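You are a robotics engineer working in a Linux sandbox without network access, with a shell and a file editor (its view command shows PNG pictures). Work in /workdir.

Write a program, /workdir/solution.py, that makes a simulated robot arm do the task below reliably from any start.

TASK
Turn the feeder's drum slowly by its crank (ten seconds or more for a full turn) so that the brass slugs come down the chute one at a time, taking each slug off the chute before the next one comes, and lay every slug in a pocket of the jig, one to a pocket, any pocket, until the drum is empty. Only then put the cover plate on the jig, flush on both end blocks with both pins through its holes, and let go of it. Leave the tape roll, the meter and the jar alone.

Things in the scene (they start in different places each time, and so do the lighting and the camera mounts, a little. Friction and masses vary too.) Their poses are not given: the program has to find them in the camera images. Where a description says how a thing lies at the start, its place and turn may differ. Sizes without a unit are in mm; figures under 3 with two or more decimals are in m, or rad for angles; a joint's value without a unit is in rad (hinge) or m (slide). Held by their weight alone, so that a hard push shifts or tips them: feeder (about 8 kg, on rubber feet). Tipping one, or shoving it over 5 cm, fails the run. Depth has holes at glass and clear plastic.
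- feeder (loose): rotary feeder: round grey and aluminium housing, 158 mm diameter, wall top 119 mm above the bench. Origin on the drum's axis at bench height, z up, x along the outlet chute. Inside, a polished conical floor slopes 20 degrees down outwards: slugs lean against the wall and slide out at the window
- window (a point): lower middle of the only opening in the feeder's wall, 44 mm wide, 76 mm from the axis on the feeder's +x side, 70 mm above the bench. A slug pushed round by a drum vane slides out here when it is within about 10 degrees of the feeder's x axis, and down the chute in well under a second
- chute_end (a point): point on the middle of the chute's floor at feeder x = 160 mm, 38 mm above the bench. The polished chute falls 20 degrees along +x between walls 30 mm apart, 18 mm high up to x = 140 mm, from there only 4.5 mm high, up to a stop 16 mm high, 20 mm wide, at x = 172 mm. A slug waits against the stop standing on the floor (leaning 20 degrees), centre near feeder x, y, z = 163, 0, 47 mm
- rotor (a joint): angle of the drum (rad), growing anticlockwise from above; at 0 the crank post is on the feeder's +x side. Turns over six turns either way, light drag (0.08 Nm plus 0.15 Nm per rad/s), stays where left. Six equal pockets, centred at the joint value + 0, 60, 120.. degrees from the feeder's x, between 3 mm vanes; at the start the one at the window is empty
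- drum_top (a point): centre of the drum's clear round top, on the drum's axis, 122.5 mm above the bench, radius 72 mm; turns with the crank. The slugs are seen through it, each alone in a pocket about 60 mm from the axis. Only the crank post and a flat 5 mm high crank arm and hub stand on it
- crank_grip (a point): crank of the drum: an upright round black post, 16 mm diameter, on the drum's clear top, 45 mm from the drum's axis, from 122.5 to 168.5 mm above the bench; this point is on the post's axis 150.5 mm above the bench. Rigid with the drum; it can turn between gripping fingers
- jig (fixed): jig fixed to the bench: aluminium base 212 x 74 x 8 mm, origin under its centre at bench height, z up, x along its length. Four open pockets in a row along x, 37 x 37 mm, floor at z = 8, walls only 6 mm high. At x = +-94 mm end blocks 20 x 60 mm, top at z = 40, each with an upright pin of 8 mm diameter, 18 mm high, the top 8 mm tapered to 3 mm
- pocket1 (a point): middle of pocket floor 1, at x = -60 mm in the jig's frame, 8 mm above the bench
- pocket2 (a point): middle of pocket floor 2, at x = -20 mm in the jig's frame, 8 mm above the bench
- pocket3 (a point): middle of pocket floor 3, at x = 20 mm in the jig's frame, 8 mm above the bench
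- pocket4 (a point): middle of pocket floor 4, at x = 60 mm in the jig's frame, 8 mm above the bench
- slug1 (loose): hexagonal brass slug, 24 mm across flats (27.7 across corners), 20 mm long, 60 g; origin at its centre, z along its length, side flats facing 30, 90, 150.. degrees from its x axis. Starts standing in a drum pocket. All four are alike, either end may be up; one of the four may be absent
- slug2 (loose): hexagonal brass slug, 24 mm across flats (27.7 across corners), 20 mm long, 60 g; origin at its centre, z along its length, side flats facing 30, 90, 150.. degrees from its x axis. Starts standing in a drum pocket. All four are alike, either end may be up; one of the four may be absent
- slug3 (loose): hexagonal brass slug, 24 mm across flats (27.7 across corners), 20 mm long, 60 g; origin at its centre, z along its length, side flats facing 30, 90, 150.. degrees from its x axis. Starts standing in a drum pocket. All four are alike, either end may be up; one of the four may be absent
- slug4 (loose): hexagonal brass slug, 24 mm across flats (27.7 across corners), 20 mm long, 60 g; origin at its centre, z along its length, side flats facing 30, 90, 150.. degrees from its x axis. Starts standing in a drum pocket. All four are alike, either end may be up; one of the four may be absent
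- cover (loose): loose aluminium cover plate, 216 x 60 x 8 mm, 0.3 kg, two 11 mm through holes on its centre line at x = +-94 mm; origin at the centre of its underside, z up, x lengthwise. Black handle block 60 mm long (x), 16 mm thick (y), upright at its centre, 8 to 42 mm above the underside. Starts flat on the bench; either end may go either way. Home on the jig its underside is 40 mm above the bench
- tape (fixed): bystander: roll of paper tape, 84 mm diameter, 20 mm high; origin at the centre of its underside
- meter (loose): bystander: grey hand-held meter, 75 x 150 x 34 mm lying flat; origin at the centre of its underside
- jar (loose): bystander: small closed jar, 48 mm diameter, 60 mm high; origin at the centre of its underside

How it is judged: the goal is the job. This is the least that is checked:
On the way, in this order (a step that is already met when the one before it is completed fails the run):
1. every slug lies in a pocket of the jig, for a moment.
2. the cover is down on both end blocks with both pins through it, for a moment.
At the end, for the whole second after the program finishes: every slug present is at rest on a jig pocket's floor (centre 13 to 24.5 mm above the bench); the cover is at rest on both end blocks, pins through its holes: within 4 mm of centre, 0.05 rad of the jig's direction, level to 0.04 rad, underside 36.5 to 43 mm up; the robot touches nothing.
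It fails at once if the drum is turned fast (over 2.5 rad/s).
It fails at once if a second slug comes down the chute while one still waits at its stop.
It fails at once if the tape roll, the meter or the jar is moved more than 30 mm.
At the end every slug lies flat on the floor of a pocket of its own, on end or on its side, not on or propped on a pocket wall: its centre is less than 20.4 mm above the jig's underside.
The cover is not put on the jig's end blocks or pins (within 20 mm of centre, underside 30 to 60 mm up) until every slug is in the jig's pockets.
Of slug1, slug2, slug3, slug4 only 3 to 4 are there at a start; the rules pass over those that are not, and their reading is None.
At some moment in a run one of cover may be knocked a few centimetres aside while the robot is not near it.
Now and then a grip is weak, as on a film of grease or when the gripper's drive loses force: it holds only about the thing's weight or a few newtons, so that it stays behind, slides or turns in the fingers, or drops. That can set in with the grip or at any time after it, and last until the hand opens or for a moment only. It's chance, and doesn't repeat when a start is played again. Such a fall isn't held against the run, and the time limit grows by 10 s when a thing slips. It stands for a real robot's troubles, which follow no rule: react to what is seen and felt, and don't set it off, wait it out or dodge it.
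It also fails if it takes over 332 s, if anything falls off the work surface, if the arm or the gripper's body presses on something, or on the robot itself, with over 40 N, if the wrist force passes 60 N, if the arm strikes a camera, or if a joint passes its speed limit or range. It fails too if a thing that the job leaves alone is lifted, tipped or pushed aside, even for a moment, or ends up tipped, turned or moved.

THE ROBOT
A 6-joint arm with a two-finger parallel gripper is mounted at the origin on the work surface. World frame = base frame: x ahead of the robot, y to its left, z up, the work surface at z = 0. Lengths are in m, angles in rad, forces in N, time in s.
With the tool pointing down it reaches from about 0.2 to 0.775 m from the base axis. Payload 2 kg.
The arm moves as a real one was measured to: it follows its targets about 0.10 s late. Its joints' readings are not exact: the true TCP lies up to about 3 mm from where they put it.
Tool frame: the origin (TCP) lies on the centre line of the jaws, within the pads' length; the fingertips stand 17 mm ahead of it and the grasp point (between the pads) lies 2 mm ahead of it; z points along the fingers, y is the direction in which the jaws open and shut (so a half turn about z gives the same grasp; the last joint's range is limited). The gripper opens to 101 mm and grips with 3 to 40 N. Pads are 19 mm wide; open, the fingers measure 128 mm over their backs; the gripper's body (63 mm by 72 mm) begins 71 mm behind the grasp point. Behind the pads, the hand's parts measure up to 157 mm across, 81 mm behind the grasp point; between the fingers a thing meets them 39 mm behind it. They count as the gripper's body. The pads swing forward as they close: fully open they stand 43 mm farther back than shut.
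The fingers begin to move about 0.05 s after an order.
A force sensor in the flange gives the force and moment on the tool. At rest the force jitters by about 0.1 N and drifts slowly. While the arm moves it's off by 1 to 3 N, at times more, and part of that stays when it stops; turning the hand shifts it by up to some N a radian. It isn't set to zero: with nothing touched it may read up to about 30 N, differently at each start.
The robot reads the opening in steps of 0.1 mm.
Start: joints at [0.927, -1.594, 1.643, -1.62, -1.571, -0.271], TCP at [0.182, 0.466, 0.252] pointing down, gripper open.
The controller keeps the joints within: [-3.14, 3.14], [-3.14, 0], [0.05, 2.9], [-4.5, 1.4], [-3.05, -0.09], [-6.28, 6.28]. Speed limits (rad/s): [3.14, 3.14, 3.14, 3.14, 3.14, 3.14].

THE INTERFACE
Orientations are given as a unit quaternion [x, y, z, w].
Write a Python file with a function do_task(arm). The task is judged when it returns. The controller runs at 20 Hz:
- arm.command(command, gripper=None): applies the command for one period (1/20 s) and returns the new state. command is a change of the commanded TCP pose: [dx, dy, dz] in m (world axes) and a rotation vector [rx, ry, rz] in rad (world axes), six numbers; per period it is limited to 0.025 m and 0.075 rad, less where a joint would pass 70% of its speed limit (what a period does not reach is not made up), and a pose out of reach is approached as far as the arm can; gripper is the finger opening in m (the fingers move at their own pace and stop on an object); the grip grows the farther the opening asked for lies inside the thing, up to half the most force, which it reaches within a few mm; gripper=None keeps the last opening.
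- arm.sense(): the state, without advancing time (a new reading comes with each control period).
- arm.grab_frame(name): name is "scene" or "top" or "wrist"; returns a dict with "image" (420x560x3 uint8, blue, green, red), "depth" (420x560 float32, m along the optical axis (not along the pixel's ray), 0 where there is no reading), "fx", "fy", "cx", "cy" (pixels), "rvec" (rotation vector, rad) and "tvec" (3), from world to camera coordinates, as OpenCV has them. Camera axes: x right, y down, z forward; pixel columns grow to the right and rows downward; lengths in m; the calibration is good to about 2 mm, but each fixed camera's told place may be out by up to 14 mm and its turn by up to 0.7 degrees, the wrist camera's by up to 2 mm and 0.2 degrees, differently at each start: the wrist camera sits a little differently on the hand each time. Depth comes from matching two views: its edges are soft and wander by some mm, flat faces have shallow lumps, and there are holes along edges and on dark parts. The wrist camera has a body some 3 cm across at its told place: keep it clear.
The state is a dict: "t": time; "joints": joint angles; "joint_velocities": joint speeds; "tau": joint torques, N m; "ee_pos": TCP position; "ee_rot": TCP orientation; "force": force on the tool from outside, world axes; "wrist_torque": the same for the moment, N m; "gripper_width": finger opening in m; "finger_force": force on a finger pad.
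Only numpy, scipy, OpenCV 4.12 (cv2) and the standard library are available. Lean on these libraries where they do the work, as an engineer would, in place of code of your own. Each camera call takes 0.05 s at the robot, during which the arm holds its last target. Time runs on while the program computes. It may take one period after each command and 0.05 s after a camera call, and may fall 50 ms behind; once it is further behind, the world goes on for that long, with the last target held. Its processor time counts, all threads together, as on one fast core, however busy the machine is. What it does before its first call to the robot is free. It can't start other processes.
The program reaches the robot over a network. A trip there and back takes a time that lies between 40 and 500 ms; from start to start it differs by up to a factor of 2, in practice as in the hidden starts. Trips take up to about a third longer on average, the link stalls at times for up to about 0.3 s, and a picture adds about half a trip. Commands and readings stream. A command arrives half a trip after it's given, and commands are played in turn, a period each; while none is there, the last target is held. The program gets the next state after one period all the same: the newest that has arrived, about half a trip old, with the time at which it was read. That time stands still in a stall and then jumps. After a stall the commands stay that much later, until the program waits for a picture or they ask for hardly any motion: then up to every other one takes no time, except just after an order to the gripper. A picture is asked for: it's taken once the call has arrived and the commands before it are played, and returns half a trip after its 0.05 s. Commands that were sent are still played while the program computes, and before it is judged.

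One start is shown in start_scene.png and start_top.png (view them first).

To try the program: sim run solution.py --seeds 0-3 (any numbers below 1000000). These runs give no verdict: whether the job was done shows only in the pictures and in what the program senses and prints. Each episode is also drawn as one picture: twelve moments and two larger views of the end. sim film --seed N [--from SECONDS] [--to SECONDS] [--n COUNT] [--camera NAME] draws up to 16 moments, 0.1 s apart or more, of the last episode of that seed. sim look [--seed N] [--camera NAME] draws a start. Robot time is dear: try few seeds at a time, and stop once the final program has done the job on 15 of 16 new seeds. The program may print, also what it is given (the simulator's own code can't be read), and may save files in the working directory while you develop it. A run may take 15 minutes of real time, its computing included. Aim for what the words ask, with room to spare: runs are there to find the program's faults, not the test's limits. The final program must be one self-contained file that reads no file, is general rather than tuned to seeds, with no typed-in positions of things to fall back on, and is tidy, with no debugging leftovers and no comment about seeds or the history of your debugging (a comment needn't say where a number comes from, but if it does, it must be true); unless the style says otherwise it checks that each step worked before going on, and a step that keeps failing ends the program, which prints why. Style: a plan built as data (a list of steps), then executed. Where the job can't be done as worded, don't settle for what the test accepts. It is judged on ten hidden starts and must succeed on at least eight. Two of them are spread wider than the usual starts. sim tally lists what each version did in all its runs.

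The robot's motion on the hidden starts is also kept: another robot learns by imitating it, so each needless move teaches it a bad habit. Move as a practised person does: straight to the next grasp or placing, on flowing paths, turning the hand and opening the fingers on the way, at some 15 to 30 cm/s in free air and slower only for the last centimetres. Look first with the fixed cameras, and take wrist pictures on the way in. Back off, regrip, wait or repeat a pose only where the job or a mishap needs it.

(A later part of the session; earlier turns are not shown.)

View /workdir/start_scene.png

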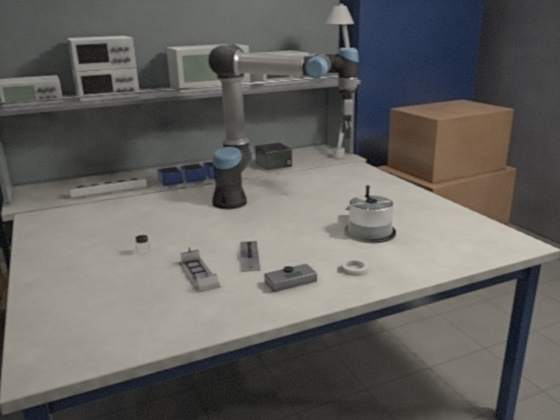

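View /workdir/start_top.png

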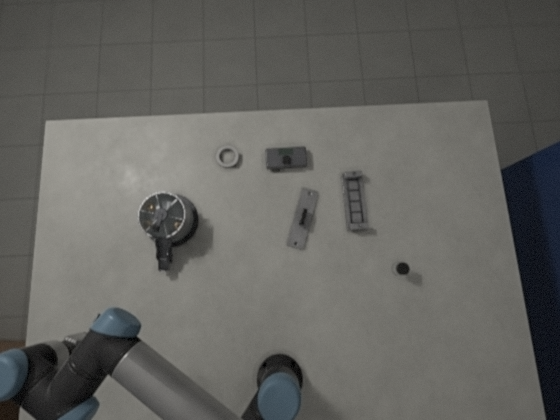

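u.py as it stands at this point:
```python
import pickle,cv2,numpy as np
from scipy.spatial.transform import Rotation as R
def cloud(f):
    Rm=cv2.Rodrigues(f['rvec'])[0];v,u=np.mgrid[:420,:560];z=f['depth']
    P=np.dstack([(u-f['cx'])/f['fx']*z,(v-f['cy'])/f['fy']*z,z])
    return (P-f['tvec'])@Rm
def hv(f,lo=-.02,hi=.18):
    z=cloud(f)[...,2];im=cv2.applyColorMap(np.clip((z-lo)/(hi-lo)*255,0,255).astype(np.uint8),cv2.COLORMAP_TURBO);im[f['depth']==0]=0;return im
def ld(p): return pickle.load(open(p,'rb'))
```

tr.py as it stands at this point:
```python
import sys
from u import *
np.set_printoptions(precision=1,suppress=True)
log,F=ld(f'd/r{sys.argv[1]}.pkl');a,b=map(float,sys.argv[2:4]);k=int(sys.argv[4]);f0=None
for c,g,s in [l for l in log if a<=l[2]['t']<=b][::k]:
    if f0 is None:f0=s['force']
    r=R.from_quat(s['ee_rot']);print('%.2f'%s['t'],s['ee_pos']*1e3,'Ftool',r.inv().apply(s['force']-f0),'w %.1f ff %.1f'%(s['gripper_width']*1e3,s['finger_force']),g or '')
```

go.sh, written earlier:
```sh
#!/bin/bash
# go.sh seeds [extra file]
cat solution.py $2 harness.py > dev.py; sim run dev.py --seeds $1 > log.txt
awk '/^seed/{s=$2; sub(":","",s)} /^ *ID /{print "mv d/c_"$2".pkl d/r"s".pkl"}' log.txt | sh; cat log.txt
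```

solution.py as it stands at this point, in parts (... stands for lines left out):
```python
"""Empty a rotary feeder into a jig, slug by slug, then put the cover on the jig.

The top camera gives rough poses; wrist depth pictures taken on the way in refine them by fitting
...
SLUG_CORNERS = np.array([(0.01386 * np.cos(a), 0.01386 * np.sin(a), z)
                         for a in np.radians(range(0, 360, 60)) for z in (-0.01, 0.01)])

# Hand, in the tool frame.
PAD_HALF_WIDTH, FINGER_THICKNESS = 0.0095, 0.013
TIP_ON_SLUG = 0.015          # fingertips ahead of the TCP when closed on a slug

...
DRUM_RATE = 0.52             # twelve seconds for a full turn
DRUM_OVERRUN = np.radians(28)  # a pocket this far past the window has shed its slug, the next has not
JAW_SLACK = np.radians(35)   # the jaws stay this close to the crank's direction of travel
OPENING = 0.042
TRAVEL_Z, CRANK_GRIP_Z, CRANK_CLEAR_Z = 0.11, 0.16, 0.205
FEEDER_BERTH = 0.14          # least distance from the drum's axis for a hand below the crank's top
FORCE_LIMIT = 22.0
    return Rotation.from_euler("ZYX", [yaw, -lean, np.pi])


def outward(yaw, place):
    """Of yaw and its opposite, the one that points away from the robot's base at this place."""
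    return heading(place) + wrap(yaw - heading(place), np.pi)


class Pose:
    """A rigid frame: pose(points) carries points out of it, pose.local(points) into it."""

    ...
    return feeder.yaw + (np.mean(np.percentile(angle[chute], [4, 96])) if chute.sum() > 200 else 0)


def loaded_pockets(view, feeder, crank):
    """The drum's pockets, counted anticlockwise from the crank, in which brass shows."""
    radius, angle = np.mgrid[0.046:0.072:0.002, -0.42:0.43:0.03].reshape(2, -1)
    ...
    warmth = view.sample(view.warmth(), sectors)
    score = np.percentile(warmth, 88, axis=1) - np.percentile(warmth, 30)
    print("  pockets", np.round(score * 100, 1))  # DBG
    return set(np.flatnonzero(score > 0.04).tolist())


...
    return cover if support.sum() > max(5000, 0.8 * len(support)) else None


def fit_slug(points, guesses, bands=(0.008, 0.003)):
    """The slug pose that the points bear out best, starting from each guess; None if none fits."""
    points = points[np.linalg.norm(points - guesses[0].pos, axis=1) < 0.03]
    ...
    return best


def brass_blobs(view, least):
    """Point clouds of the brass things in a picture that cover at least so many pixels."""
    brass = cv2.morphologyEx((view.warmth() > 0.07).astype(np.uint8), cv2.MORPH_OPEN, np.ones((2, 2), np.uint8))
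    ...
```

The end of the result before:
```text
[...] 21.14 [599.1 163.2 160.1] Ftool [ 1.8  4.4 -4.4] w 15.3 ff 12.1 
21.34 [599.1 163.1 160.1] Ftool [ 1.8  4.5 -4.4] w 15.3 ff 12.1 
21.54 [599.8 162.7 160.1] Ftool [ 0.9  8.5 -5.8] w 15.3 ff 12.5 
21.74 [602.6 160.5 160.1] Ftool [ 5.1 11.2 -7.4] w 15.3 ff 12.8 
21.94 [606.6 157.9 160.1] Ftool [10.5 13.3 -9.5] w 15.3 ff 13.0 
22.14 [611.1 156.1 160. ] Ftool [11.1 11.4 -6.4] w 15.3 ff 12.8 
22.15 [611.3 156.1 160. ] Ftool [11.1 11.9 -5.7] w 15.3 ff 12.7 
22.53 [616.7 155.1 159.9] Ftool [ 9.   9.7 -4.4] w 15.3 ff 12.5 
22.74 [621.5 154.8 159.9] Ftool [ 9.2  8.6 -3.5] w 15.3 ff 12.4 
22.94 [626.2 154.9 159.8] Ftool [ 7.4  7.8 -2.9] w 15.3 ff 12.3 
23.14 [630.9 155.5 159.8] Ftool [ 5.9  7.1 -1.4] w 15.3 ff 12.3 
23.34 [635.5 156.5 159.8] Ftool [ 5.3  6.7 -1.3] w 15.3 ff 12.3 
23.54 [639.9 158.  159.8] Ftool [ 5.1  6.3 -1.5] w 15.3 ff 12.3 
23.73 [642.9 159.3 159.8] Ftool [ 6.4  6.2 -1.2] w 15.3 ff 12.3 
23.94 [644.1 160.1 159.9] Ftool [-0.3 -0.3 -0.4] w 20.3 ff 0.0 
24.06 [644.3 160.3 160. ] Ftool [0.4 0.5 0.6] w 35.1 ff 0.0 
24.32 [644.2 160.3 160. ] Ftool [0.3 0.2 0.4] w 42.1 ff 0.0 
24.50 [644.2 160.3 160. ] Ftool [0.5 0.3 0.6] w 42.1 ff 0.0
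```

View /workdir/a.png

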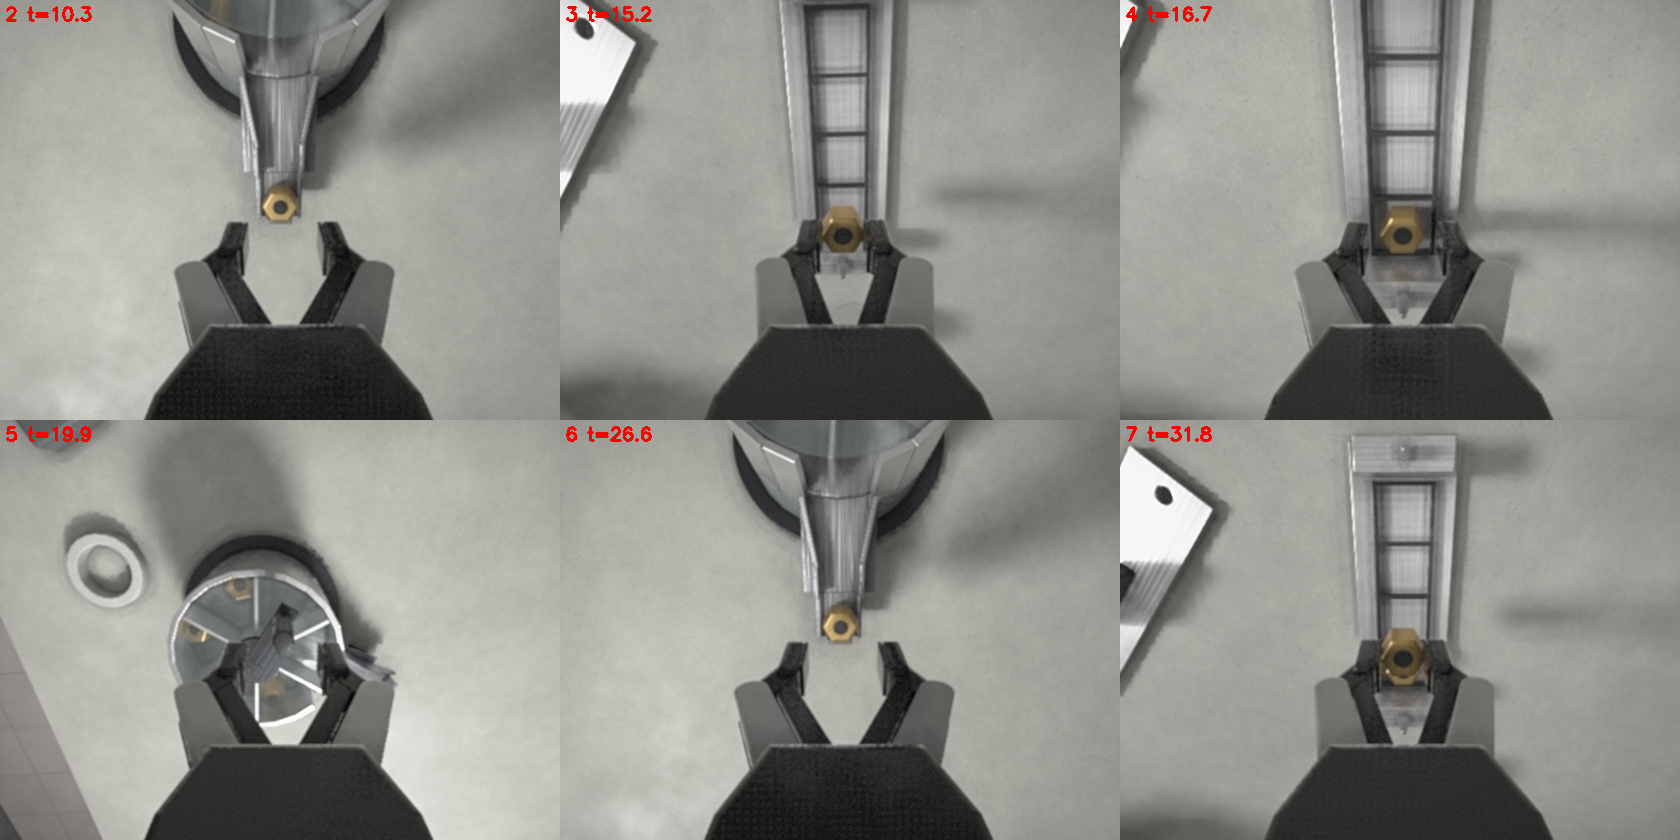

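```bash
cd /workdir; cat > job.txt <<'E'

# ---------------------------------------------------------------------------------------- grasping

def feeder_outline(feeder):
    """Points on the parts of the feeder that a wrist picture may not show: housing, crank and stop."""
    angles = np.linspace(0, 2 * np.pi, 120)
    rings = [polar(0.079, angles, z) for z in np.arange(0.01, 0.125, 0.005)] + [polar(0.053, angles, CRANK_TOP)]
    stop = [(0.179, y, z) for y in np.linspace(-0.009, 0.009, 10) for z in np.linspace(0.036, 0.046, 6)]
    return feeder(np.vstack(rings + [stop]))


def touches(tool, width, obstacles):
    """How many obstacle points the hand meets when it comes in to this pose and closes to this width."""
    x, y, z = tool.local(obstacles).T
    camera = (np.hypot(x - 0.086, y) < 0.03) & (z < -0.125)
    x, y = np.abs(x), np.abs(y)
    fingers = ((x < PAD_HALF_WIDTH + 0.002) & (y > width / 2) & (y < OPENING / 2 + FINGER_THICKNESS + 0.002)
               & (z < TIP_ON_SLUG))
    knuckles = (x < 0.014) & (y < OPENING / 2 + 0.032) & (z < -0.02)
    body = (x < 0.04) & (y < 0.042) & (z < -0.065)
    return np.sum(fingers | knuckles | body | camera)


def tipping(normal, most=np.pi):
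    """The shortest rotation that brings a direction upright, cut off at the given angle."""
    turn = Rotation.align_vectors([UP], [normal])[0]
    return turn ** min(1.0, most / max(turn.magnitude(), 1e-9))


def slug_grasp(slug, obstacles, present):
    """The square, unobstructed grasp on a slug that needs least turning from the present rotation."""
    square = np.vstack([polar(1.0, np.radians(np.arange(0, 180, 30))), UP]) @ slug.axes
    options = []
    for extra, normal in ((0.0, upper_face(slug)), (0.6, UP)):
        swing = Rotation.align_vectors([-normal], [present.apply(UP)])[0]
        base = swing * present if swing.magnitude() > 0.08 else present
        for turn in np.radians(np.arange(-120, 121, 7.5)):
            rot = base * Rotation.from_rotvec(turn * UP)
            skew = np.arccos(min(np.abs(square @ rot.apply([0, 1, 0])).max(), 1))
            cost = extra + 0.5 * abs(turn) + 8 * max(skew - 0.14, 0)
            options += [(cost + 3 * abs(lean) + 120 * abs(shift) + 200 * rise, rot, lean, shift, rise)
                        for lean, shift, rise in product((0, 0.45, -0.45), (0, 0.005, -0.005), (0, 0.003)) if skew < 0.4]
    best = (np.inf, None)
    for _, rot, lean, shift, rise in sorted(options, key=lambda option: option[0]):
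        corners = Pose(slug.pos, rot).local(slug(SLUG_CORNERS))
        tips = slug.pos + rot.apply([shift, 0, corners[:, 2].max() - TIP_CLEARANCE - rise])
        rot = rot * Rotation.from_rotvec([0, lean, 0])
        tool = Pose(tips - rot.apply(TIP_ON_SLUG * UP), rot)
        count = touches(tool, np.ptp(corners[:, 1]), obstacles)
        if count <= 3:
            return tool
        best = min(best, (count, tool), key=lambda pair: pair[0])
    if best[0] > 40:
        raise StepFailed("there is no room for the fingers round the slug")
    return best[1]


# ----------------------------------------------------------------------------------------- the job

class Job:
    """What is known of the scene, and the steps that act on it."""

    def __init__(self, arm):
        self.arm, self.robot = arm, Robot(arm)
        self.feeder = self.jig = self.cover = None
        self.jig_fits = []
        self.rough_error = np.zeros(3)   # wrist camera's feeder position minus the fixed camera's
        self.crank = 0.0                 # angle in the feeder's frame
        self.sense = 1                   # direction of cranking
        self.at_crank = False
        self.loaded = set()              # drum pockets that hold a slug
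        self.slug_out = False            # a slug has left the drum and is not in the jig yet
        self.sighting = None             # that slug's pose and the points round it, if known
        self.laid = {}                   # jig pocket -> pose of the slug in it
        self.held = None                 # pose in the tool frame of the thing in the fingers
        self.covered = False

    # Getting about.

    def route(self, goal, height=TRAVEL_Z):
        """Corners of a path that draws the fingers out and goes to the goal, over or round the feeder."""
        tool, axis = self.robot.tool, self.feeder.pos
        leaving, arriving = apart(tool.pos, axis) < OVER_FEEDER, apart(goal, axis) < OVER_FEEDER
        rise = (CRANK_CLEAR_Z + 0.01 if leaving else height) - tool.pos[2]
        corners = [tool([0, 0, rise / tool.axes[2, 2]])] if rise > 0.012 and apart(tool.pos, goal) > 0.015 else []
        start = corners[0] if corners else tool.pos
        line = np.linspace(start, goal, 101)
        radius = apart(line, axis)
        if leaving != arriving:
            corners.append(at_height(line[radius < OVER_FEEDER][-1 if leaving else 0], CRANK_CLEAR_Z))
        elif not leaving and radius.min() < min(FEEDER_BERTH, radius[0] - 0.005, radius[-1] - 0.005):
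            nearest = line[np.argmin(radius)]
            corners.append(axis + polar(FEEDER_BERTH + 0.015, heading(nearest - axis), nearest[2]))
        return corners + [goal]

    def go(self, goal, rot):
        """Take the empty hand to a viewpoint."""
        corners = self.route(goal)
        self.robot.move(corners, rot, straight=(0.035 if len(corners) > 1 else 0, 0), opening=OPENING)

    def come_in(self, tool, run, gentle=0.012, **options):
        """Go to a nearby tool pose, the last `run` metres of the way along the fingers."""
        gap = -tool.local(self.robot.tool.pos)[2]
        self.robot.move([tool([0, 0, -max(run, 0.8 * gap)]), tool.pos], tool.rot, straight=(0, run), gentle=gentle, **options)

    def grip(self, thing, least, most):
        """Close on the thing at this pose and check that the opening is its size."""
        width = self.robot.fingers(0.004)
        if not least < width < most:
            self.robot.fingers(OPENING)
            raise StepFailed(f"the fingers closed to {width * 1000:.0f} mm")
        self.held = self.robot.tool.inv() * thing

    def let_go(self):
        self.robot.fingers(OPENING)
        self.held = None

    def holding(self):
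        return self.held is not None and self.robot.width > EMPTY_WIDTH

    def fixed_view(self, camera):
        view = View(self.arm.grab_frame(camera)).level()
        if camera == "top":
            view.eye = view.eye + self.rough_error
        return view

    # Looking round.

    def survey(self):
        for camera in ("top", "scene"):
            view = self.fixed_view(camera)
            heights = HeightMap(view.points())
            self.feeder = self.feeder or spot_feeder(view, heights)
            self.jig = self.jig or heights.jig()
            self.cover = self.cover or heights.cover()
            missing = [name for name in ("feeder", "jig", "cover") if getattr(self, name) is None]
            if not missing:
                return
        raise StepFailed("the fixed cameras do not show the " + " or the ".join(missing))

    def inspect_drum(self):
        rough = self.feeder
        self.go(rough([CRANK_RADIUS, 0, CRANK_CLEAR_Z]), hand(rough.yaw + np.pi))
        view, points = self.robot.look()
        axis, crank = measure_drum(view, points, rough.pos)
        self.rough_error = self.rough_error + axis - rough.pos
        self.feeder = Pose.upright(axis, measure_chute(points, Pose.upright(axis, rough.yaw)))
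        self.crank = wrap(crank - self.feeder.yaw)
        self.loaded = loaded_pockets(view, self.feeder, self.crank, 0.04)
        if len(self.loaded) not in (3, 4):
            raise StepFailed(f"{len(self.loaded)} slugs show in the drum")
        self.sense = min((1, -1), key=lambda sense: max(self.travel(pocket, sense) for pocket in self.loaded))
        self.at_crank = True

    # Cranking.

    def travel(self, pocket, sense):
        """How far the drum has to turn for this pocket to shed its slug."""
        angle = DRUM_OVERRUN - sense * (self.crank + pocket * POCKET_PITCH)
        return max((angle + 0.3) % (2 * np.pi) - 0.3, 0.1)

    def next_turn(self):
        """The next pocket to empty, the turn that takes, and the tool pose at each angle of that turn.

        The pads push the post along its circle and leave it free to slide across them, so small
        errors in the axis do not load the feeder. The hand turns only as much as that requires.
        """
        pocket = min(self.loaded, key=lambda pocket: self.travel(pocket, self.sense))
        travel = self.travel(pocket, self.sense)
        start = self.crank
        middle = self.feeder.yaw + np.pi + wrap(start + self.sense * travel / 2, np.pi)
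        if self.at_crank:
            middle = self.robot.tool.yaw + wrap(middle - self.robot.tool.yaw - self.sense * max(travel / 2 - JAW_SLACK, 0), np.pi) + self.sense * max(travel / 2 - JAW_SLACK, 0)
        swing = self.sense * max(travel - 2 * JAW_SLACK, 0)

        def tool_at(angle):
            return Pose(self.feeder(polar(CRANK_RADIUS, start + self.sense * angle, CRANK_GRIP_Z)),
                        hand(middle + swing * (angle / travel - 0.5)))

        return pocket, travel, tool_at

    def return_to_crank(self):
        grasp = self.next_turn()[2](0)
        self.go(at_height(grasp.pos, CRANK_CLEAR_Z), grasp.rot)
        view, points = self.robot.look()
        axis, crank = measure_drum(view, points, self.feeder.pos)
        print("  drum", np.round((axis - self.feeder.pos) * 1e3, 1), np.degrees(wrap(crank - self.feeder.yaw - self.crank)).round(1))  # DBG
        self.feeder = Pose(axis, self.feeder.rot)
        self.crank = wrap(crank - self.feeder.yaw)
        showing = self.loaded | loaded_pockets(view, self.feeder, self.crank, 0.07)
        if len(showing) + len(self.laid) <= len(POCKETS_X):
            self.loaded = showing
        self.at_crank = True

    def feed_slug(self):
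        if not self.at_crank:
            self.return_to_crank()
        pocket, travel, tool_at = self.next_turn()
        self.at_crank = False
        grasp = tool_at(0)
        if apart(grasp.pos, self.robot.tool.pos) > 0.025:
            self.robot.move([at_height(grasp.pos, CRANK_CLEAR_Z)], grasp.rot)
        self.come_in(grasp, 0.042, gentle=0.0)
        try:
            if self.robot.fingers(CRANK_OPENING) > CRANK_OPENING + 0.003:
                raise StepFailed("the fingers did not close round the crank post")
            self.robot.follow(tool_at, pace(np.linspace(0, travel, 200), DRUM_RATE, 1.5))
            self.crank += self.sense * travel
        except StepFailed as trouble:
            print(f"cranking stopped early: {trouble}")
        self.let_go()
        self.look_at_chute()
        if self.sighting is None:
            raise StepFailed("no slug came down the chute")
        self.loaded.remove(pocket)
        self.slug_out = True

    # Finding a slug.

    def look_at_chute(self):
        rot = hand(self.feeder.yaw + np.pi, CHUTE_SLOPE)
        self.go(self.feeder(SLUG_AT_STOP) - rot.apply(0.07 * UP), rot)
        self.look_for_slug()

    def pocket_of(self, slug):
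        """The jig pocket in which this slug lies flat, or None."""
        corners = self.jig.local(slug(SLUG_CORNERS))
        if upper_face(slug)[2] < np.cos(0.15) or abs(corners[:, 2].min() - JIG_FLOOR) > 0.003:
            return None
        return next((i for i, x in enumerate(POCKETS_X) if np.abs(corners[:, :2] - (x, 0)).max() < 0.0205), None)

    def loose_brass(self, view, least):
        """Points of the brass in a picture that is neither in the drum nor laid in the jig, largest first."""
        blobs = []
        for blob in brass_blobs(view, least):
            loose = (blob[:, 2] > 0.003) & (blob[:, 2] < 0.11) & (apart(blob, self.feeder.pos) > 0.082) & (apart(blob, 0) < 0.8)
            for slug in self.laid.values():
                loose &= slug_distance(slug.local(blob)) > 0.003 + 0.01 * np.linalg.norm(view.eye - slug.pos)
            if loose.sum() >= least:
                blobs.append(blob[loose])
        return sorted(blobs, key=len, reverse=True)

    def look_for_slug(self):
        """Take a wrist picture and note the loose slug's pose. Returns the places where brass shows."""
        view, points = self.robot.look()
        self.sighting = None
        blobs = self.loose_brass(view, 60)
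        for blob in blobs[:3]:
            middle = np.median(blob, axis=0)
            middle += 0.009 * (middle - view.eye) / np.linalg.norm(middle - view.eye)
            x, y, z = self.feeder.local(middle)
            slope = CHUTE_SLOPE if 0 < x < 0.18 and abs(y) < 0.02 and z > 0.035 else 0
            floor = self.feeder.rot * Rotation.from_rotvec([0, slope, 0])
            slug = fit_slug(blob, [Pose(middle, floor * rot) for rot in SLUG_RESTS])
            pocket = slug and self.pocket_of(slug)
            if pocket in self.laid:
                self.laid[pocket] = slug
            elif slug:
                self.sighting = slug, points
                break
        return [np.median(blob, axis=0) for blob in blobs]

    def search_for_slug(self):
        """Find a slug that got away: from here, where any camera shows brass, then along its way."""
        if self.robot.width < OPENING - 0.005:
            self.let_go()
        chute = self.feeder(SLUG_AT_STOP)
        sweep = list(np.linspace(chute, self.jig.pos, 3))
        visited = []
        while True:
            hints = self.look_for_slug()
            if self.sighting:
                hints = [self.sighting[0].pos]
                if apart(hints[0], self.robot.tool.pos) < 0.06:
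                    return
            for camera in ("top", "scene"):
                hints = [hint for hint in hints if all(apart(hint, place) > 0.03 for place in visited)]
                if not hints:
                    hints = [np.median(blob, axis=0) for blob in self.loose_brass(self.fixed_view(camera), 6)]
            hints = [hint for hint in hints if all(apart(hint, place) > 0.03 for place in visited)]
            if hints and len(visited) < 5:
                visited.append(hints[0])
                place = hints[0] + UP * (0.14 if apart(hints[0], self.feeder.pos) < FEEDER_BERTH else 0.085)
            elif sweep:
                sweep.sort(key=partial(apart, self.robot.tool.pos))
                place = at_height(sweep.pop(0), 0.22)
            else:
                raise StepFailed("the slug is nowhere to be seen")
            self.go(place, hand(self.viewing_yaw(place)))

    def viewing_yaw(self, place):
        """Hand direction for a look at this place that keeps the feeder out of the line of sight."""
        yaw = self.robot.tool.yaw
        if apart(place, self.feeder.pos) > 0.16:
            return yaw
        away = heading(place - self.feeder.pos)
        return away + np.clip(wrap(yaw - away), -np.pi / 2, np.pi / 2)

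    # Moving a slug.

    def note_if_laid(self):
        pocket = self.sighting and self.pocket_of(self.sighting[0])
        if pocket is not None:
            self.laid[pocket] = self.sighting[0]
            self.slug_out, self.sighting = False, None
        return not self.slug_out

    def pick_slug(self):
        if self.sighting is None:
            self.search_for_slug()
        if self.note_if_laid():
            return
        (slug, points), self.sighting = self.sighting, None
        points = points[(apart(points, slug.pos) < 0.12) & (points[:, 2] > 0.003)][::3]
        obstacles = np.vstack([points[slug_distance(slug.local(points)) > 0.004], feeder_outline(self.feeder)])
        grasp = slug_grasp(slug, obstacles, self.robot.tool.rot)
        print("  grasp", np.round(grasp.local(slug.pos) * 1e3, 1), (self.robot.tool.rot.inv() * grasp.rot).as_euler("ZYX", True).round())  # DBG
        self.come_in(grasp, 0.03)
        self.grip(slug, 0.017, 0.032)

    def lay_slug(self):
        x = next(x for i, x in enumerate(POCKETS_X) if i not in self.laid)
        above = self.jig([x, 0, TRAVEL_Z]) + (0 if self.jig_fits else self.rough_error)
        self.robot.move(self.route(above), hand(self.jig.yaw), straight=(0.03, 0), least_width=EMPTY_WIDTH)
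        view, points = self.robot.look()
        self.refine_jig(points)
        expected = self.robot.tool * self.held
        slug = fit_slug(points, [Pose(expected.pos, expected.rot * rot) for rot in SLUG_RESTS])
        if slug is None:
            raise StepFailed("no slug shows between the fingers")
        self.held = self.robot.tool.inv() * slug
        rot = self.robot.tool.rot
        if upper_face(slug)[2] < np.cos(0.07):
            rot = tipping(upper_face(slug), 0.3) * rot
        drop = -rot.apply(self.held(SLUG_CORNERS))[:, 2].min()
        tips = -rot.apply([(side, 0, TIP_ON_SLUG) for side in (-PAD_HALF_WIDTH, PAD_HALF_WIDTH)])[:, 2].min()
        goal = at_height(self.jig([x, 0, 0]) - rot.apply(self.held.pos), max(JIG_FLOOR + drop + 0.0005, JIG_WALL + tips + 0.001))
        self.come_in(Pose(goal, rot), 0.04, least_width=EMPTY_WIDTH)
        self.let_go()
        self.look_for_slug()
        if not self.note_if_laid():
            self.go(at_height(goal, TRAVEL_Z), hand(self.jig.yaw))
            self.sighting = None
            raise StepFailed("the slug does not lie flat in a pocket")
        print("  LAID", np.round(self.jig.local(list(self.laid.values())[-1].pos) * 1e3, 1))  # DBG

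    def refine_jig(self, points):
        """The jig is fixed, so its pose is the mean of all the fits so far."""
        rough = self.jig if self.jig_fits else Pose(self.jig.pos + self.rough_error, self.jig.rot)
        jig = fit_jig(points, rough)
        if jig:
            self.jig_fits.append(jig)
        if not self.jig_fits:
            raise StepFailed("the wrist camera does not see the jig")
        self.jig = Pose(np.mean([jig.pos for jig in self.jig_fits], axis=0),
                        Rotation.concatenate([jig.rot for jig in self.jig_fits]).mean())

    # The cover.

    def look_for_cover(self):
        """The cover's pose from a wrist picture, its x pointing the jig's way; None if it does not show."""
        points = self.robot.look()[1]
        handles = sorted(HeightMap(points[::2]).ridges(), key=lambda ridge: apart(ridge[0], self.cover.pos))
        for guess in [Pose.upright(top - HANDLE_TOP * UP, yaw) for top, yaw in handles[:3]] + [self.cover]:
            cover = fit_cover(points, guess)
            if cover:
                flip = np.pi if cover.axes[0] @ self.jig.axes[0] < 0 else 0
                self.cover = cover * Pose.upright([0, 0, 0], flip)
                return self.cover
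        return None

    def note_if_seated(self):
        holes = self.jig.local(self.cover([(-PIN_X, 0, 0), (PIN_X, 0, 0)]))
        print("  holes", np.round(holes * 1e3, 1).tolist())  # DBG
        self.covered = bool(np.all(apart(holes, [(-PIN_X, 0, 0), (PIN_X, 0, 0)]) < 0.004)
                            and np.all(np.abs(holes[:, 2] - BLOCK_TOP) < 0.002))
        return self.covered

    def pick_cover(self):
        if self.loaded or self.slug_out:
            raise StepFailed("not every slug is in the jig")
        if self.held:
            self.cover = self.robot.tool * self.held
            self.let_go()
            self.look_for_cover()
        else:
            self.cover = HeightMap(self.fixed_view("top").points()).cover() or self.cover
        yaw = self.jig.yaw + wrap(self.cover.yaw - self.jig.yaw, np.pi)
        self.go(self.cover.pos + TRAVEL_Z * UP, hand(yaw))
        if not self.look_for_cover():
            self.go(at_height(self.cover.pos, 0.25), hand(yaw))
            if not self.look_for_cover():
                raise StepFailed("the wrist camera does not see the cover")
        if not self.note_if_seated():
            self.come_in(self.cover * Pose(COVER_GRIP_Z * UP, hand(0)), 0.045)
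            self.grip(self.cover, EMPTY_WIDTH, 0.02)

    def fit_cover_on_jig(self):
        self.robot.move(self.route(self.jig(TRAVEL_Z * UP), TRAVEL_Z + 0.01), hand(self.jig.yaw),
                        straight=(0.12, 0), least_width=EMPTY_WIDTH)
        cover = fit_cover(self.robot.look()[1], self.robot.tool * self.held)
        if cover is None:
            raise StepFailed("the cover does not show in the fingers")
        self.held = self.robot.tool.inv() * cover
        home = Pose(self.jig((BLOCK_TOP + 0.0005) * UP), self.jig.rot)
        self.come_in(home * self.held.inv(), 0.034, gentle=0.022, gentle_speed=0.03, least_width=EMPTY_WIDTH)
        self.let_go()
        self.cover = home
        if not (self.look_for_cover() and self.note_if_seated()):
            raise StepFailed("the cover is not down on both end blocks")

    def withdraw(self):
        if self.robot.tool.pos[2] < 0.13:
            self.robot.move([at_height(self.robot.tool.pos, 0.14)])


# ---------------------------------------------------------------------------------------- the plan

# A step runs if it is `needed`; when it fails, the plan resumes `back` steps before it.
Step = namedtuple("Step", "name run needed back", defaults=(lambda: True, 0))
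ATTEMPTS = 5


def build_plan(job):
    plan = [Step("find the feeder, the jig and the cover", job.survey),
            Step("look into the drum", job.inspect_drum)]
    for number in range(1, len(POCKETS_X) + 1):
        plan += [Step(f"crank slug {number} down the chute", job.feed_slug, lambda: job.loaded),
                 Step(f"pick up slug {number}", job.pick_slug, lambda: job.slug_out and not job.holding()),
                 Step(f"lay slug {number} in the jig", job.lay_slug, lambda: job.slug_out, back=1)]
    return plan + [Step("pick up the cover", job.pick_cover, lambda: not job.holding()),
                   Step("put the cover on the jig", job.fit_cover_on_jig, lambda: not job.covered, back=1),
                   Step("withdraw the hand", job.withdraw)]


def do_task(arm):
    plan = build_plan(Job(arm))
    failures = [0] * len(plan)
    index = 0
    while index < len(plan):
        step = plan[index]
        try:
            if step.needed():
                step.run()
                print(f"done: {step.name}")
            index += 1
        except StepFailed as trouble:
            failures[index] += 1
            if failures[index] == ATTEMPTS:
                print(f"giving up: could not {step.name} in {ATTEMPTS} attempts: {trouble}")
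                return
            print(f"trying again to {step.name}: {trouble}")
            index -= step.back
E
python3 - <<'E'
s=open('solution.py').read().replace('# JOB\n',open('job.txt').read())
s=s.replace('def loaded_pockets(view, feeder, crank):','def loaded_pockets(view, feeder, crank, least):').replace('score > 0.04).tolist','score > least).tolist')
s=s.replace('\n# Hand, in','''SLUG_RESTS = [Rotation.from_euler("ZX", angles, degrees=True)     # on end, then on its side
              for angles in ((30, 0), (0, 0), (0, 90), (45, 90), (90, 90), (135, 90))]

# Hand, in''')
s=s.replace('\n# Motion.','''TIP_CLEARANCE = 0.0085       # fingertips above a slug's underside: over the chute's and the pockets' walls
OPENING = 0.042
CRANK_OPENING = 0.0157       # a light hold, in which the post turns freely
EMPTY_WIDTH = 0.012          # fingers closer than this hold nothing

# Motion.''').replace('OPENING = 0.042\nTRAVEL_Z, CRANK_GRIP_Z, CRANK_CLEAR_Z = 0.11, 0.16, 0.205','TRAVEL_Z, CRANK_GRIP_Z, CRANK_CLEAR_Z, COVER_GRIP_Z = 0.11, 0.16, 0.205, 0.031\nOVER_FEEDER = 0.10           # this near the drum\'s axis the hand travels above the crank')
a=s.index('def fit_slug');b=s.index('def brass_blobs')
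s=s[:a]+'''def fit_slug(points, guesses):
    """The slug pose that the points bear out best, trying the guesses in turn; None if none fits."""
    points = points[np.linalg.norm(points - guesses[0].pos, axis=1) < 0.026]
    if len(points) < 150:
        return None
    best_share, best = 0.6, None
    for guess in guesses:
        slug = fit(slug_distance, points, guess, (0.01, 0.003), count=400)
        share = on_surface(slug_distance, points, slug).mean()
        if share > best_share:
            best_share, best = share, slug
        print("    share", share.round(2))  # DBG
        if share > 0.9:
            break
    print("  slug", len(points), best and (np.round(best.pos * 1e3, 1), best.rot.as_euler("ZYX", True).round(1)))  # DBG
    return best


'''+s[b:]
a=s.index('def outward');b=s.index('class Pose')
s=s[:a]+s[b:]
open('solution.py','w').write(s)
E
rm job.txt t1.py; time bash go.sh 1
```

```text
seed 1: ran (76.88 s, 2.8 s of it while the program computed)
  peaks (forces smoothed over 0.04 s; joint_speed as a share of its limit): {'wrist_N': 15.69, 'joint_speed': 0.45}
  printed:
    [0.3 f0] done: find the feeder, the jig and the cover
    [2.7 f1]   camera -0.6869239181982518 -1.564698865005985
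    [2.7 f1]   pockets [1.2 7.8 8.2 0.2 9.  8. ]
    [2.7 f1] done: look into the drum
    [9.8 f2]     share 0.89
    [9.8 f2]     share 0.88
    [9.8 f2]     share 0.65
    [9.9 f2]     share 0.72
    [9.9 f2]     share 0.71
    [9.9 f2]     share 0.66
    [9.9 f2]   slug 1102 (array([433.4, 277.6,  47.1]), array([-149.1,   17.9,   10.4]))
    [9.9 f2] done: crank slug 1 down the chute
    [9.9 f2]   grasp [-0.7 -0.  13.5] [  0. -26.  -0.]
    [11.3 f2] done: pick up slug 1
    [14.6 f3]   jig [ 545.6 -321.1    0. ] -11.0 19109 0.95
    [14.6 f3]     share 0.94
    [14.6 f3]   slug 1678 (array([ 487.2, -306.7,   95.9]), array([-157.9,   22.3,   13.1]))
    [16.2 f4]     share 0.88
    [16.2 f4]     share 0.88
    [16.3 f4]     share 0.65
    [16.3 f4]     share 0.65
    [16.3 f4]     share 0.7
    [16.3 f4]     share 0.65
    [16.3 f4]   slug 1996 (array([ 487.6, -310.1,   17.9]), array([-162.4,    0.9,    0.4]))
    [16.3 f4]   LAID [-59.1  -0.3  17.9]
    [16.3 f4] done: lay slug 1 in the jig
    [19.8 f5]   drum [0.3 0.3 0. ] 1.3
    [19.8 f5]   pockets [1.1 2.3 7.3 2.5 2.8 7.4]
    [26.1 f6]     share 0.88
    [26.1 f6]     share 0.88
    [26.1 f6]     share 0.65
    [26.1 f6]     share 0.71
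    [26.1 f6]     share 0.7
    [26.1 f6]     share 0.65
    [26.1 f6]   slug 1139 (array([434.5, 275. ,  47.7]), array([-136.3,   15.2,   14.8]))
    [26.1 f6] done: crank slug 2 down the chute
    [26.2 f6]   grasp [-0.8 -0.  13.4] [ -8. -26.   0.]
    [27.7 f6] done: pick up slug 2
    [31.1 f7]   jig [ 545.6 -321.6    0. ] -11.15 17966 0.94
    [31.1 f7]     share 0.93
    [31.1 f7]   slug 1736 (array([ 525.3, -316.3,   96. ]), array([-152.3,   22.6,   13.4]))
    [32.6 f8]     share 0.9
    [32.6 f8]   slug 1945 (array([ 527. , -318.3,   18. ]), array([-1.574e+02, -7.000e-01,  1.000e-01]))
    [32.6 f8]   LAID [-18.9  -0.6  18. ]
    [32.6 f8] done: lay slug 2 in the jig
    [36.0 f9]   drum [ 0.2 -0.9  0. ] 1.6
    [36.0 f9]   pockets [0.9 1.4 0.2 2.7 3.1 5.7]
    [44.3 f10]     share 0.89
    [44.3 f10]     share 0.89
    [44.3 f10]     share 0.66
    [44.3 f10]     share 0.67
    [44.3 f10]     share 0.71
    [44.4 f10]     share 0.68
    [44.4 f10]   slug 1159 (array([433.4, 275.9,  47.5]), array([-148.5,   18.3,    9.9]))
    [44.4 f10] done: crank slug 3 down the chute
    [44.4 f10]   grasp [ 0.  -0.  12.8] [ -8. -20.   3.]
    [45.7 f10] done: pick up slug 3
    [49.0 f11]   jig [ 545.5 -321.6    0. ] -11.27 12285 0.87
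    [49.0 f11]     share 0.94
    [49.0 f11]   slug 1770 (array([ 565.4, -324.6,   96.3]), array([-108.9,    1.1,   20.2]))
    [50.5 f12]     share 0.9
    [50.5 f12]     share 0.9
    [50.5 f12]   slug 2017 (array([ 565.8, -326.2,   18.1]), array([-170.3,    0.5,    0.7]))
    [50.5 f12]   LAID [20.7 -0.7 18.1]
    [50.5 f12] done: lay slug 3 in the jig
    [53.7 f13]   drum [-1.  0.  0.] 1.9
    [53.7 f13]   pockets [1.6 0.4 0.4 0.3 0.  7.2]
    [59.9 f14]     share 0.89
    [59.9 f14]     share 0.89
    [59.9 f14]     share 0.66
    [60.0 f14]     share 0.68
    [60.0 f14]     share 0.71
    [60.0 f14]     share 0.67
    [60.0 f14]   slug 1114 (array([434.8, 278.3,  47.8]), array([-166.8,   19.2,    5.2]))
    [60.0 f14] done: crank slug 4 down the chute
    [60.1 f14]   grasp [-0.7 -0.  13.5] [ -7. -26.   0.]
    [61.6 f14] done: pick up slug 4
    [65.0 f15]   jig [ 545.6 -320.4    0. ] -11.88 6848 0.73
    [65.0 f15]     share 0.92
    [65.0 f15]   slug 1604 (array([ 603.9, -332.1,   95.6]), array([-126.3,   12.3,   23.3]))
    [66.5 f16]     share 0.79
    [66.5 f16]     share 0.79
    [66.5 f16]     share 0.67
    [66.5 f16]     share 0.66
    [66.6 f16]     share 0.64
    [66.6 f16]     share 0.67
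    [66.6 f16]   slug 921 (array([ 605.3, -333.9,   18. ]), array([-130.1,    0.6,    1.5]))
    [66.6 f16]   LAID [61.  -0.8 18. ]
    [66.6 f16] done: lay slug 4 in the jig
    [69.2 f18]   cover [ 5.357e+02  7.900e+00 -1.000e-01] [-1.5691e+02  1.0000e-02  1.1000e-01] 13670 14742
    [69.2 f18]   holes [[-151.9, 267.6, -0.1], [3.2, 373.8, -0.0]]
    [70.6 f18] done: pick up the cover
    [72.9 f19]   cover [ 545.5 -320.    78.1] [-11.37   0.08  -0.08] 19842 20955
    [74.7 f20]   cover [ 545.7 -321.7   39.9] [ 1.6918e+02 -5.0000e-02  4.0000e-02] 22836 24413
    [74.7 f20]   holes [[-93.8, -1.4, 40.0], [94.2, 0.3, 39.9]]
    [74.7 f20] done: put the cover on the jig
    [75.5 f20] done: withdraw the hand
    ID 865baf
seed 1 drawn, picture: /workdir/pics/film_23_1.png
1 run

real	1m54.226s
user	0m0.045s
sys	0m0.020s
```

View /workdir/pics/film_23_1.png

```bash
cd /workdir; cat > v.py <<'E'
from u import *
from solution import *
np.set_printoptions(precision=1,suppress=True,legacy='1.25')
log,F=ld('d/r1.pkl')
class A:
    def __init__(s,i): s.i=i
    def sense(s): return F[s.i][2]
    def command(s,*a,**k): return s.sense()
    def grab_frame(s,n): return F[s.i][1]
r=Robot(A(2));v,p=r.look();slug=Pose(np.array([433.4, 277.6,  47.1])/1e3,R.from_euler('ZYX',[-149.1,17.9,10.4],True))
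T=Pose(slug.pos-r.tool.rot.apply([0,0,.0135]),r.tool.rot)
p=p[(apart(p,slug.pos)<.12)&(p[:,2]>.003)];p=p[slug_distance(slug.local(p))>.004]
print(np.array([T.local(q) for q in p if touches(T,.0277,q[None])])[::5]*1e3)
ims=[]
for i in (2,3,4,16):
    v=View(F[i][1]);w=v.warmth()
    ims.append(np.vstack([cv2.resize(x[150:290,210:350],None,fx=3,fy=3,interpolation=0) for x in (v.image,cv2.applyColorMap(np.clip(w/.4*255,0,255).astype(np.uint8),cv2.COLORMAP_TURBO),hv(F[i][1],0,.12))]))
cv2.imwrite('a.png',np.hstack(ims))
E
python3 v.py; python3 tr.py 1 3.4 7.6 6;python3 tr.py 1 10.5 11.8 3; python3 tr.py 1 73 75 3
```

View /workdir/a.png

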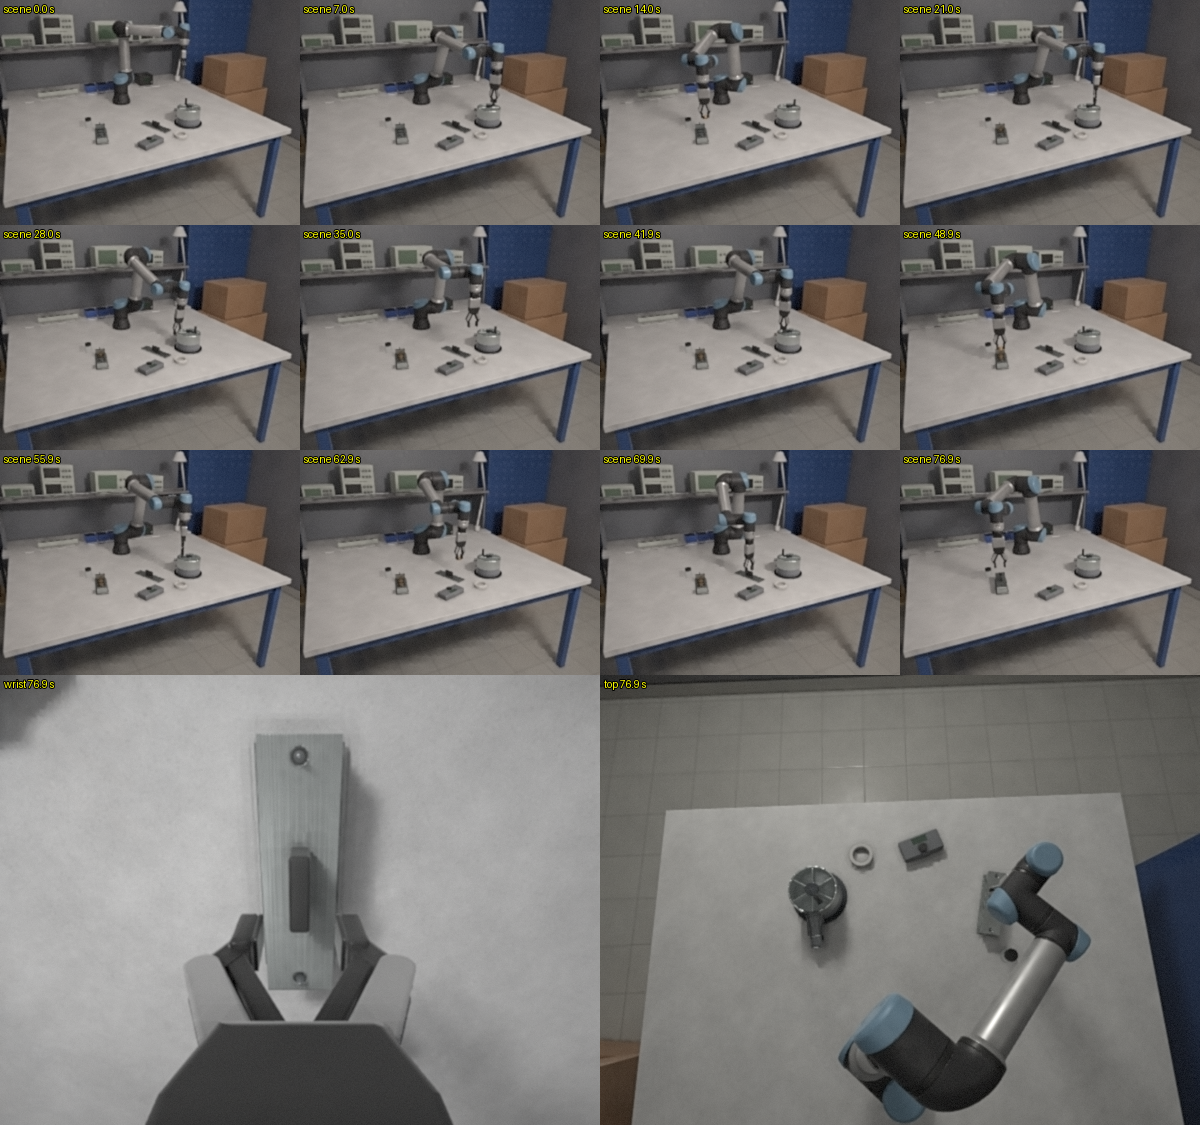

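```text
  camera -0.018197669733719835 -1.4094541755107233
[[ -6.3 -15.5  14.1]
 [  3.3  32.  -31.4]
 [  1.9 -19.9 -29.7]
 [ -1.7  31.4 -22.1]
 [  2.   28.1 -31.7]
 [ -7.3  28.2 -15.3]
 [ -6.   43.6 -21.3]
 [ -1.6 -35.4 -40.2]
 [ -5.7  26.1 -35.1]
 [  6.1  23.8 -63.5]
 [  7.5  23.9 -67.1]
 [ -3.2  23.9 -50.3]
 [ -2.9  23.7 -52.1]
 [ -3.6  23.7 -52. ]
 [ -3.8  23.6 -52.9]
 [ -5.1 -36.5 -51.7]
 [  4.9  23.8 -69.1]
 [ -3.5  23.9 -55.7]
 [ -2.1 -37.  -59.2]
 [  2.4 -35.7 -68. ]
 [ -1.8 -39.6 -65.1]
 [-13.  -47.  -51.5]
 [ -9.7 -46.2 -57.8]
 [ -4.1 -49.4 -68.6]
 [-25.3  22.6 -66.5]]
3.43 [552.4 277.1 187.7] Ftool [0. 0. 0.] w 42.1 ff 0.0 
3.73 [552.4 277.  164. ] Ftool [-1.3 -0.6  1.9] w 42.1 ff 0.0 
4.02 [552.5 277.  160. ] Ftool [-1.8 -0.2  0.6] w 26.5 ff 0.0 
4.33 [552.7 277.2 160.1] Ftool [-1.2 -2.1  0.6] w 15.9 ff 2.2 
4.63 [552.8 278.4 160.1] Ftool [-0.1  2.7 -1.2] w 15.9 ff 2.5 
4.92 [553.4 284.5 160.1] Ftool [-5.1  7.  -3.6] w 15.9 ff 3.4 
5.23 [555.2 291.6 160. ] Ftool [-9.8  7.6 -5. ] w 15.9 ff 4.5 
5.53 [558.3 297.7 159.7] Ftool [-8.   6.8 -1.5] w 15.9 ff 3.6 
5.83 [562.8 303.4 159.6] Ftool [-7.2  5.6  0.6] w 15.9 ff 2.9 
6.12 [567.9 308.1 159.6] Ftool [-7.5  4.8  1.2] w 15.9 ff 2.8 
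6.43 [573.9 312.2 159.7] Ftool [-6.7  3.2  1.1] w 15.9 ff 2.6 
6.73 [580.3 315.3 159.7] Ftool [-6.   4.4  0.7] w 15.9 ff 2.5 
7.03 [587.  317.3 159.7] Ftool [-5.5  3.3  1.3] w 15.9 ff 2.5 
7.33 [593.3 318.2 159.7] Ftool [-5.7  3.4  0.5] w 15.9 ff 2.4 
10.50 [431.8 276.7 101.3] Ftool [0. 0. 0.] w 42.1 ff 0.0 
10.66 [438.  277.4  88.2] Ftool [ 1.8  0.9 -1. ] w 42.1 ff 0.0 
10.80 [437.  277.4  73.9] Ftool [ 0.  0. -0.] w 42.1 ff 0.0 
10.95 [436.  277.6  65.7] Ftool [-0.2 -0.2 -0.6] w 42.1 ff 0.0 
11.11 [435.4 277.6  60.9] Ftool [ 0.  -0.1  0. ] w 42.1 ff 0.0 
11.25 [435.5 277.6  60.5] Ftool [ -3.9   1.2 -10.8] w 25.9 ff 18.5 
11.40 [435.5 277.6  60.7] Ftool [-2.1  1.4 -4.8] w 25.9 ff 18.4 
11.56 [435.5 277.5  61.6] Ftool [0.1 0.6 1. ] w 25.9 ff 17.9 
11.70 [436.2 277.5  70.1] Ftool [-0.5  0.3  2.1] w 25.9 ff 17.9 
73.05 [ 545.4 -321.   109.6] Ftool [0. 0. 0.] w 15.5 ff 19.0 
73.19 [ 545.5 -321.6  107.7] Ftool [-0.8  0.3 -0.3] w 15.5 ff 18.9 
73.34 [ 545.4 -322.2   97.8] Ftool [0.2 0.2 1.1] w 15.5 ff 19.0 
73.50 [ 545.3 -322.2   90.9] Ftool [-0.1  0.4  1.1] w 15.5 ff 19.0 
73.63 [ 545.4 -322.2   86.9] Ftool [-0.4 -0.7 -0.1] w 15.5 ff 19.0 
73.69 [ 545.4 -322.2   85.1] Ftool [0.9 0.5 0.9] w 15.5 ff 19.0 
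73.95 [ 545.4 -322.3   79.7] Ftool [-0.1  0.4  0.3] w 15.5 ff 19.0 
74.10 [ 545.4 -322.2   75.4] Ftool [0.  0.1 1.2] w 15.5 ff 19.0 
74.24 [ 545.3 -322.2   72.4] Ftool [-0.5  0.4 -0.6] w 16.0 ff 2.9 
74.40 [ 545.6 -322.4   72.3] Ftool [-0.2  0.6 -2.8] w 35.2 ff 0.0 
74.76 [ 545.6 -322.4   72.3] Ftool [-0.2  0.5 -2.8] w 42.1 ff 0.0 
74.91 [ 545.5 -322.3   73.3] Ftool [ 0.1 -0.2 -2.8] w 42.1 ff 0.0
```

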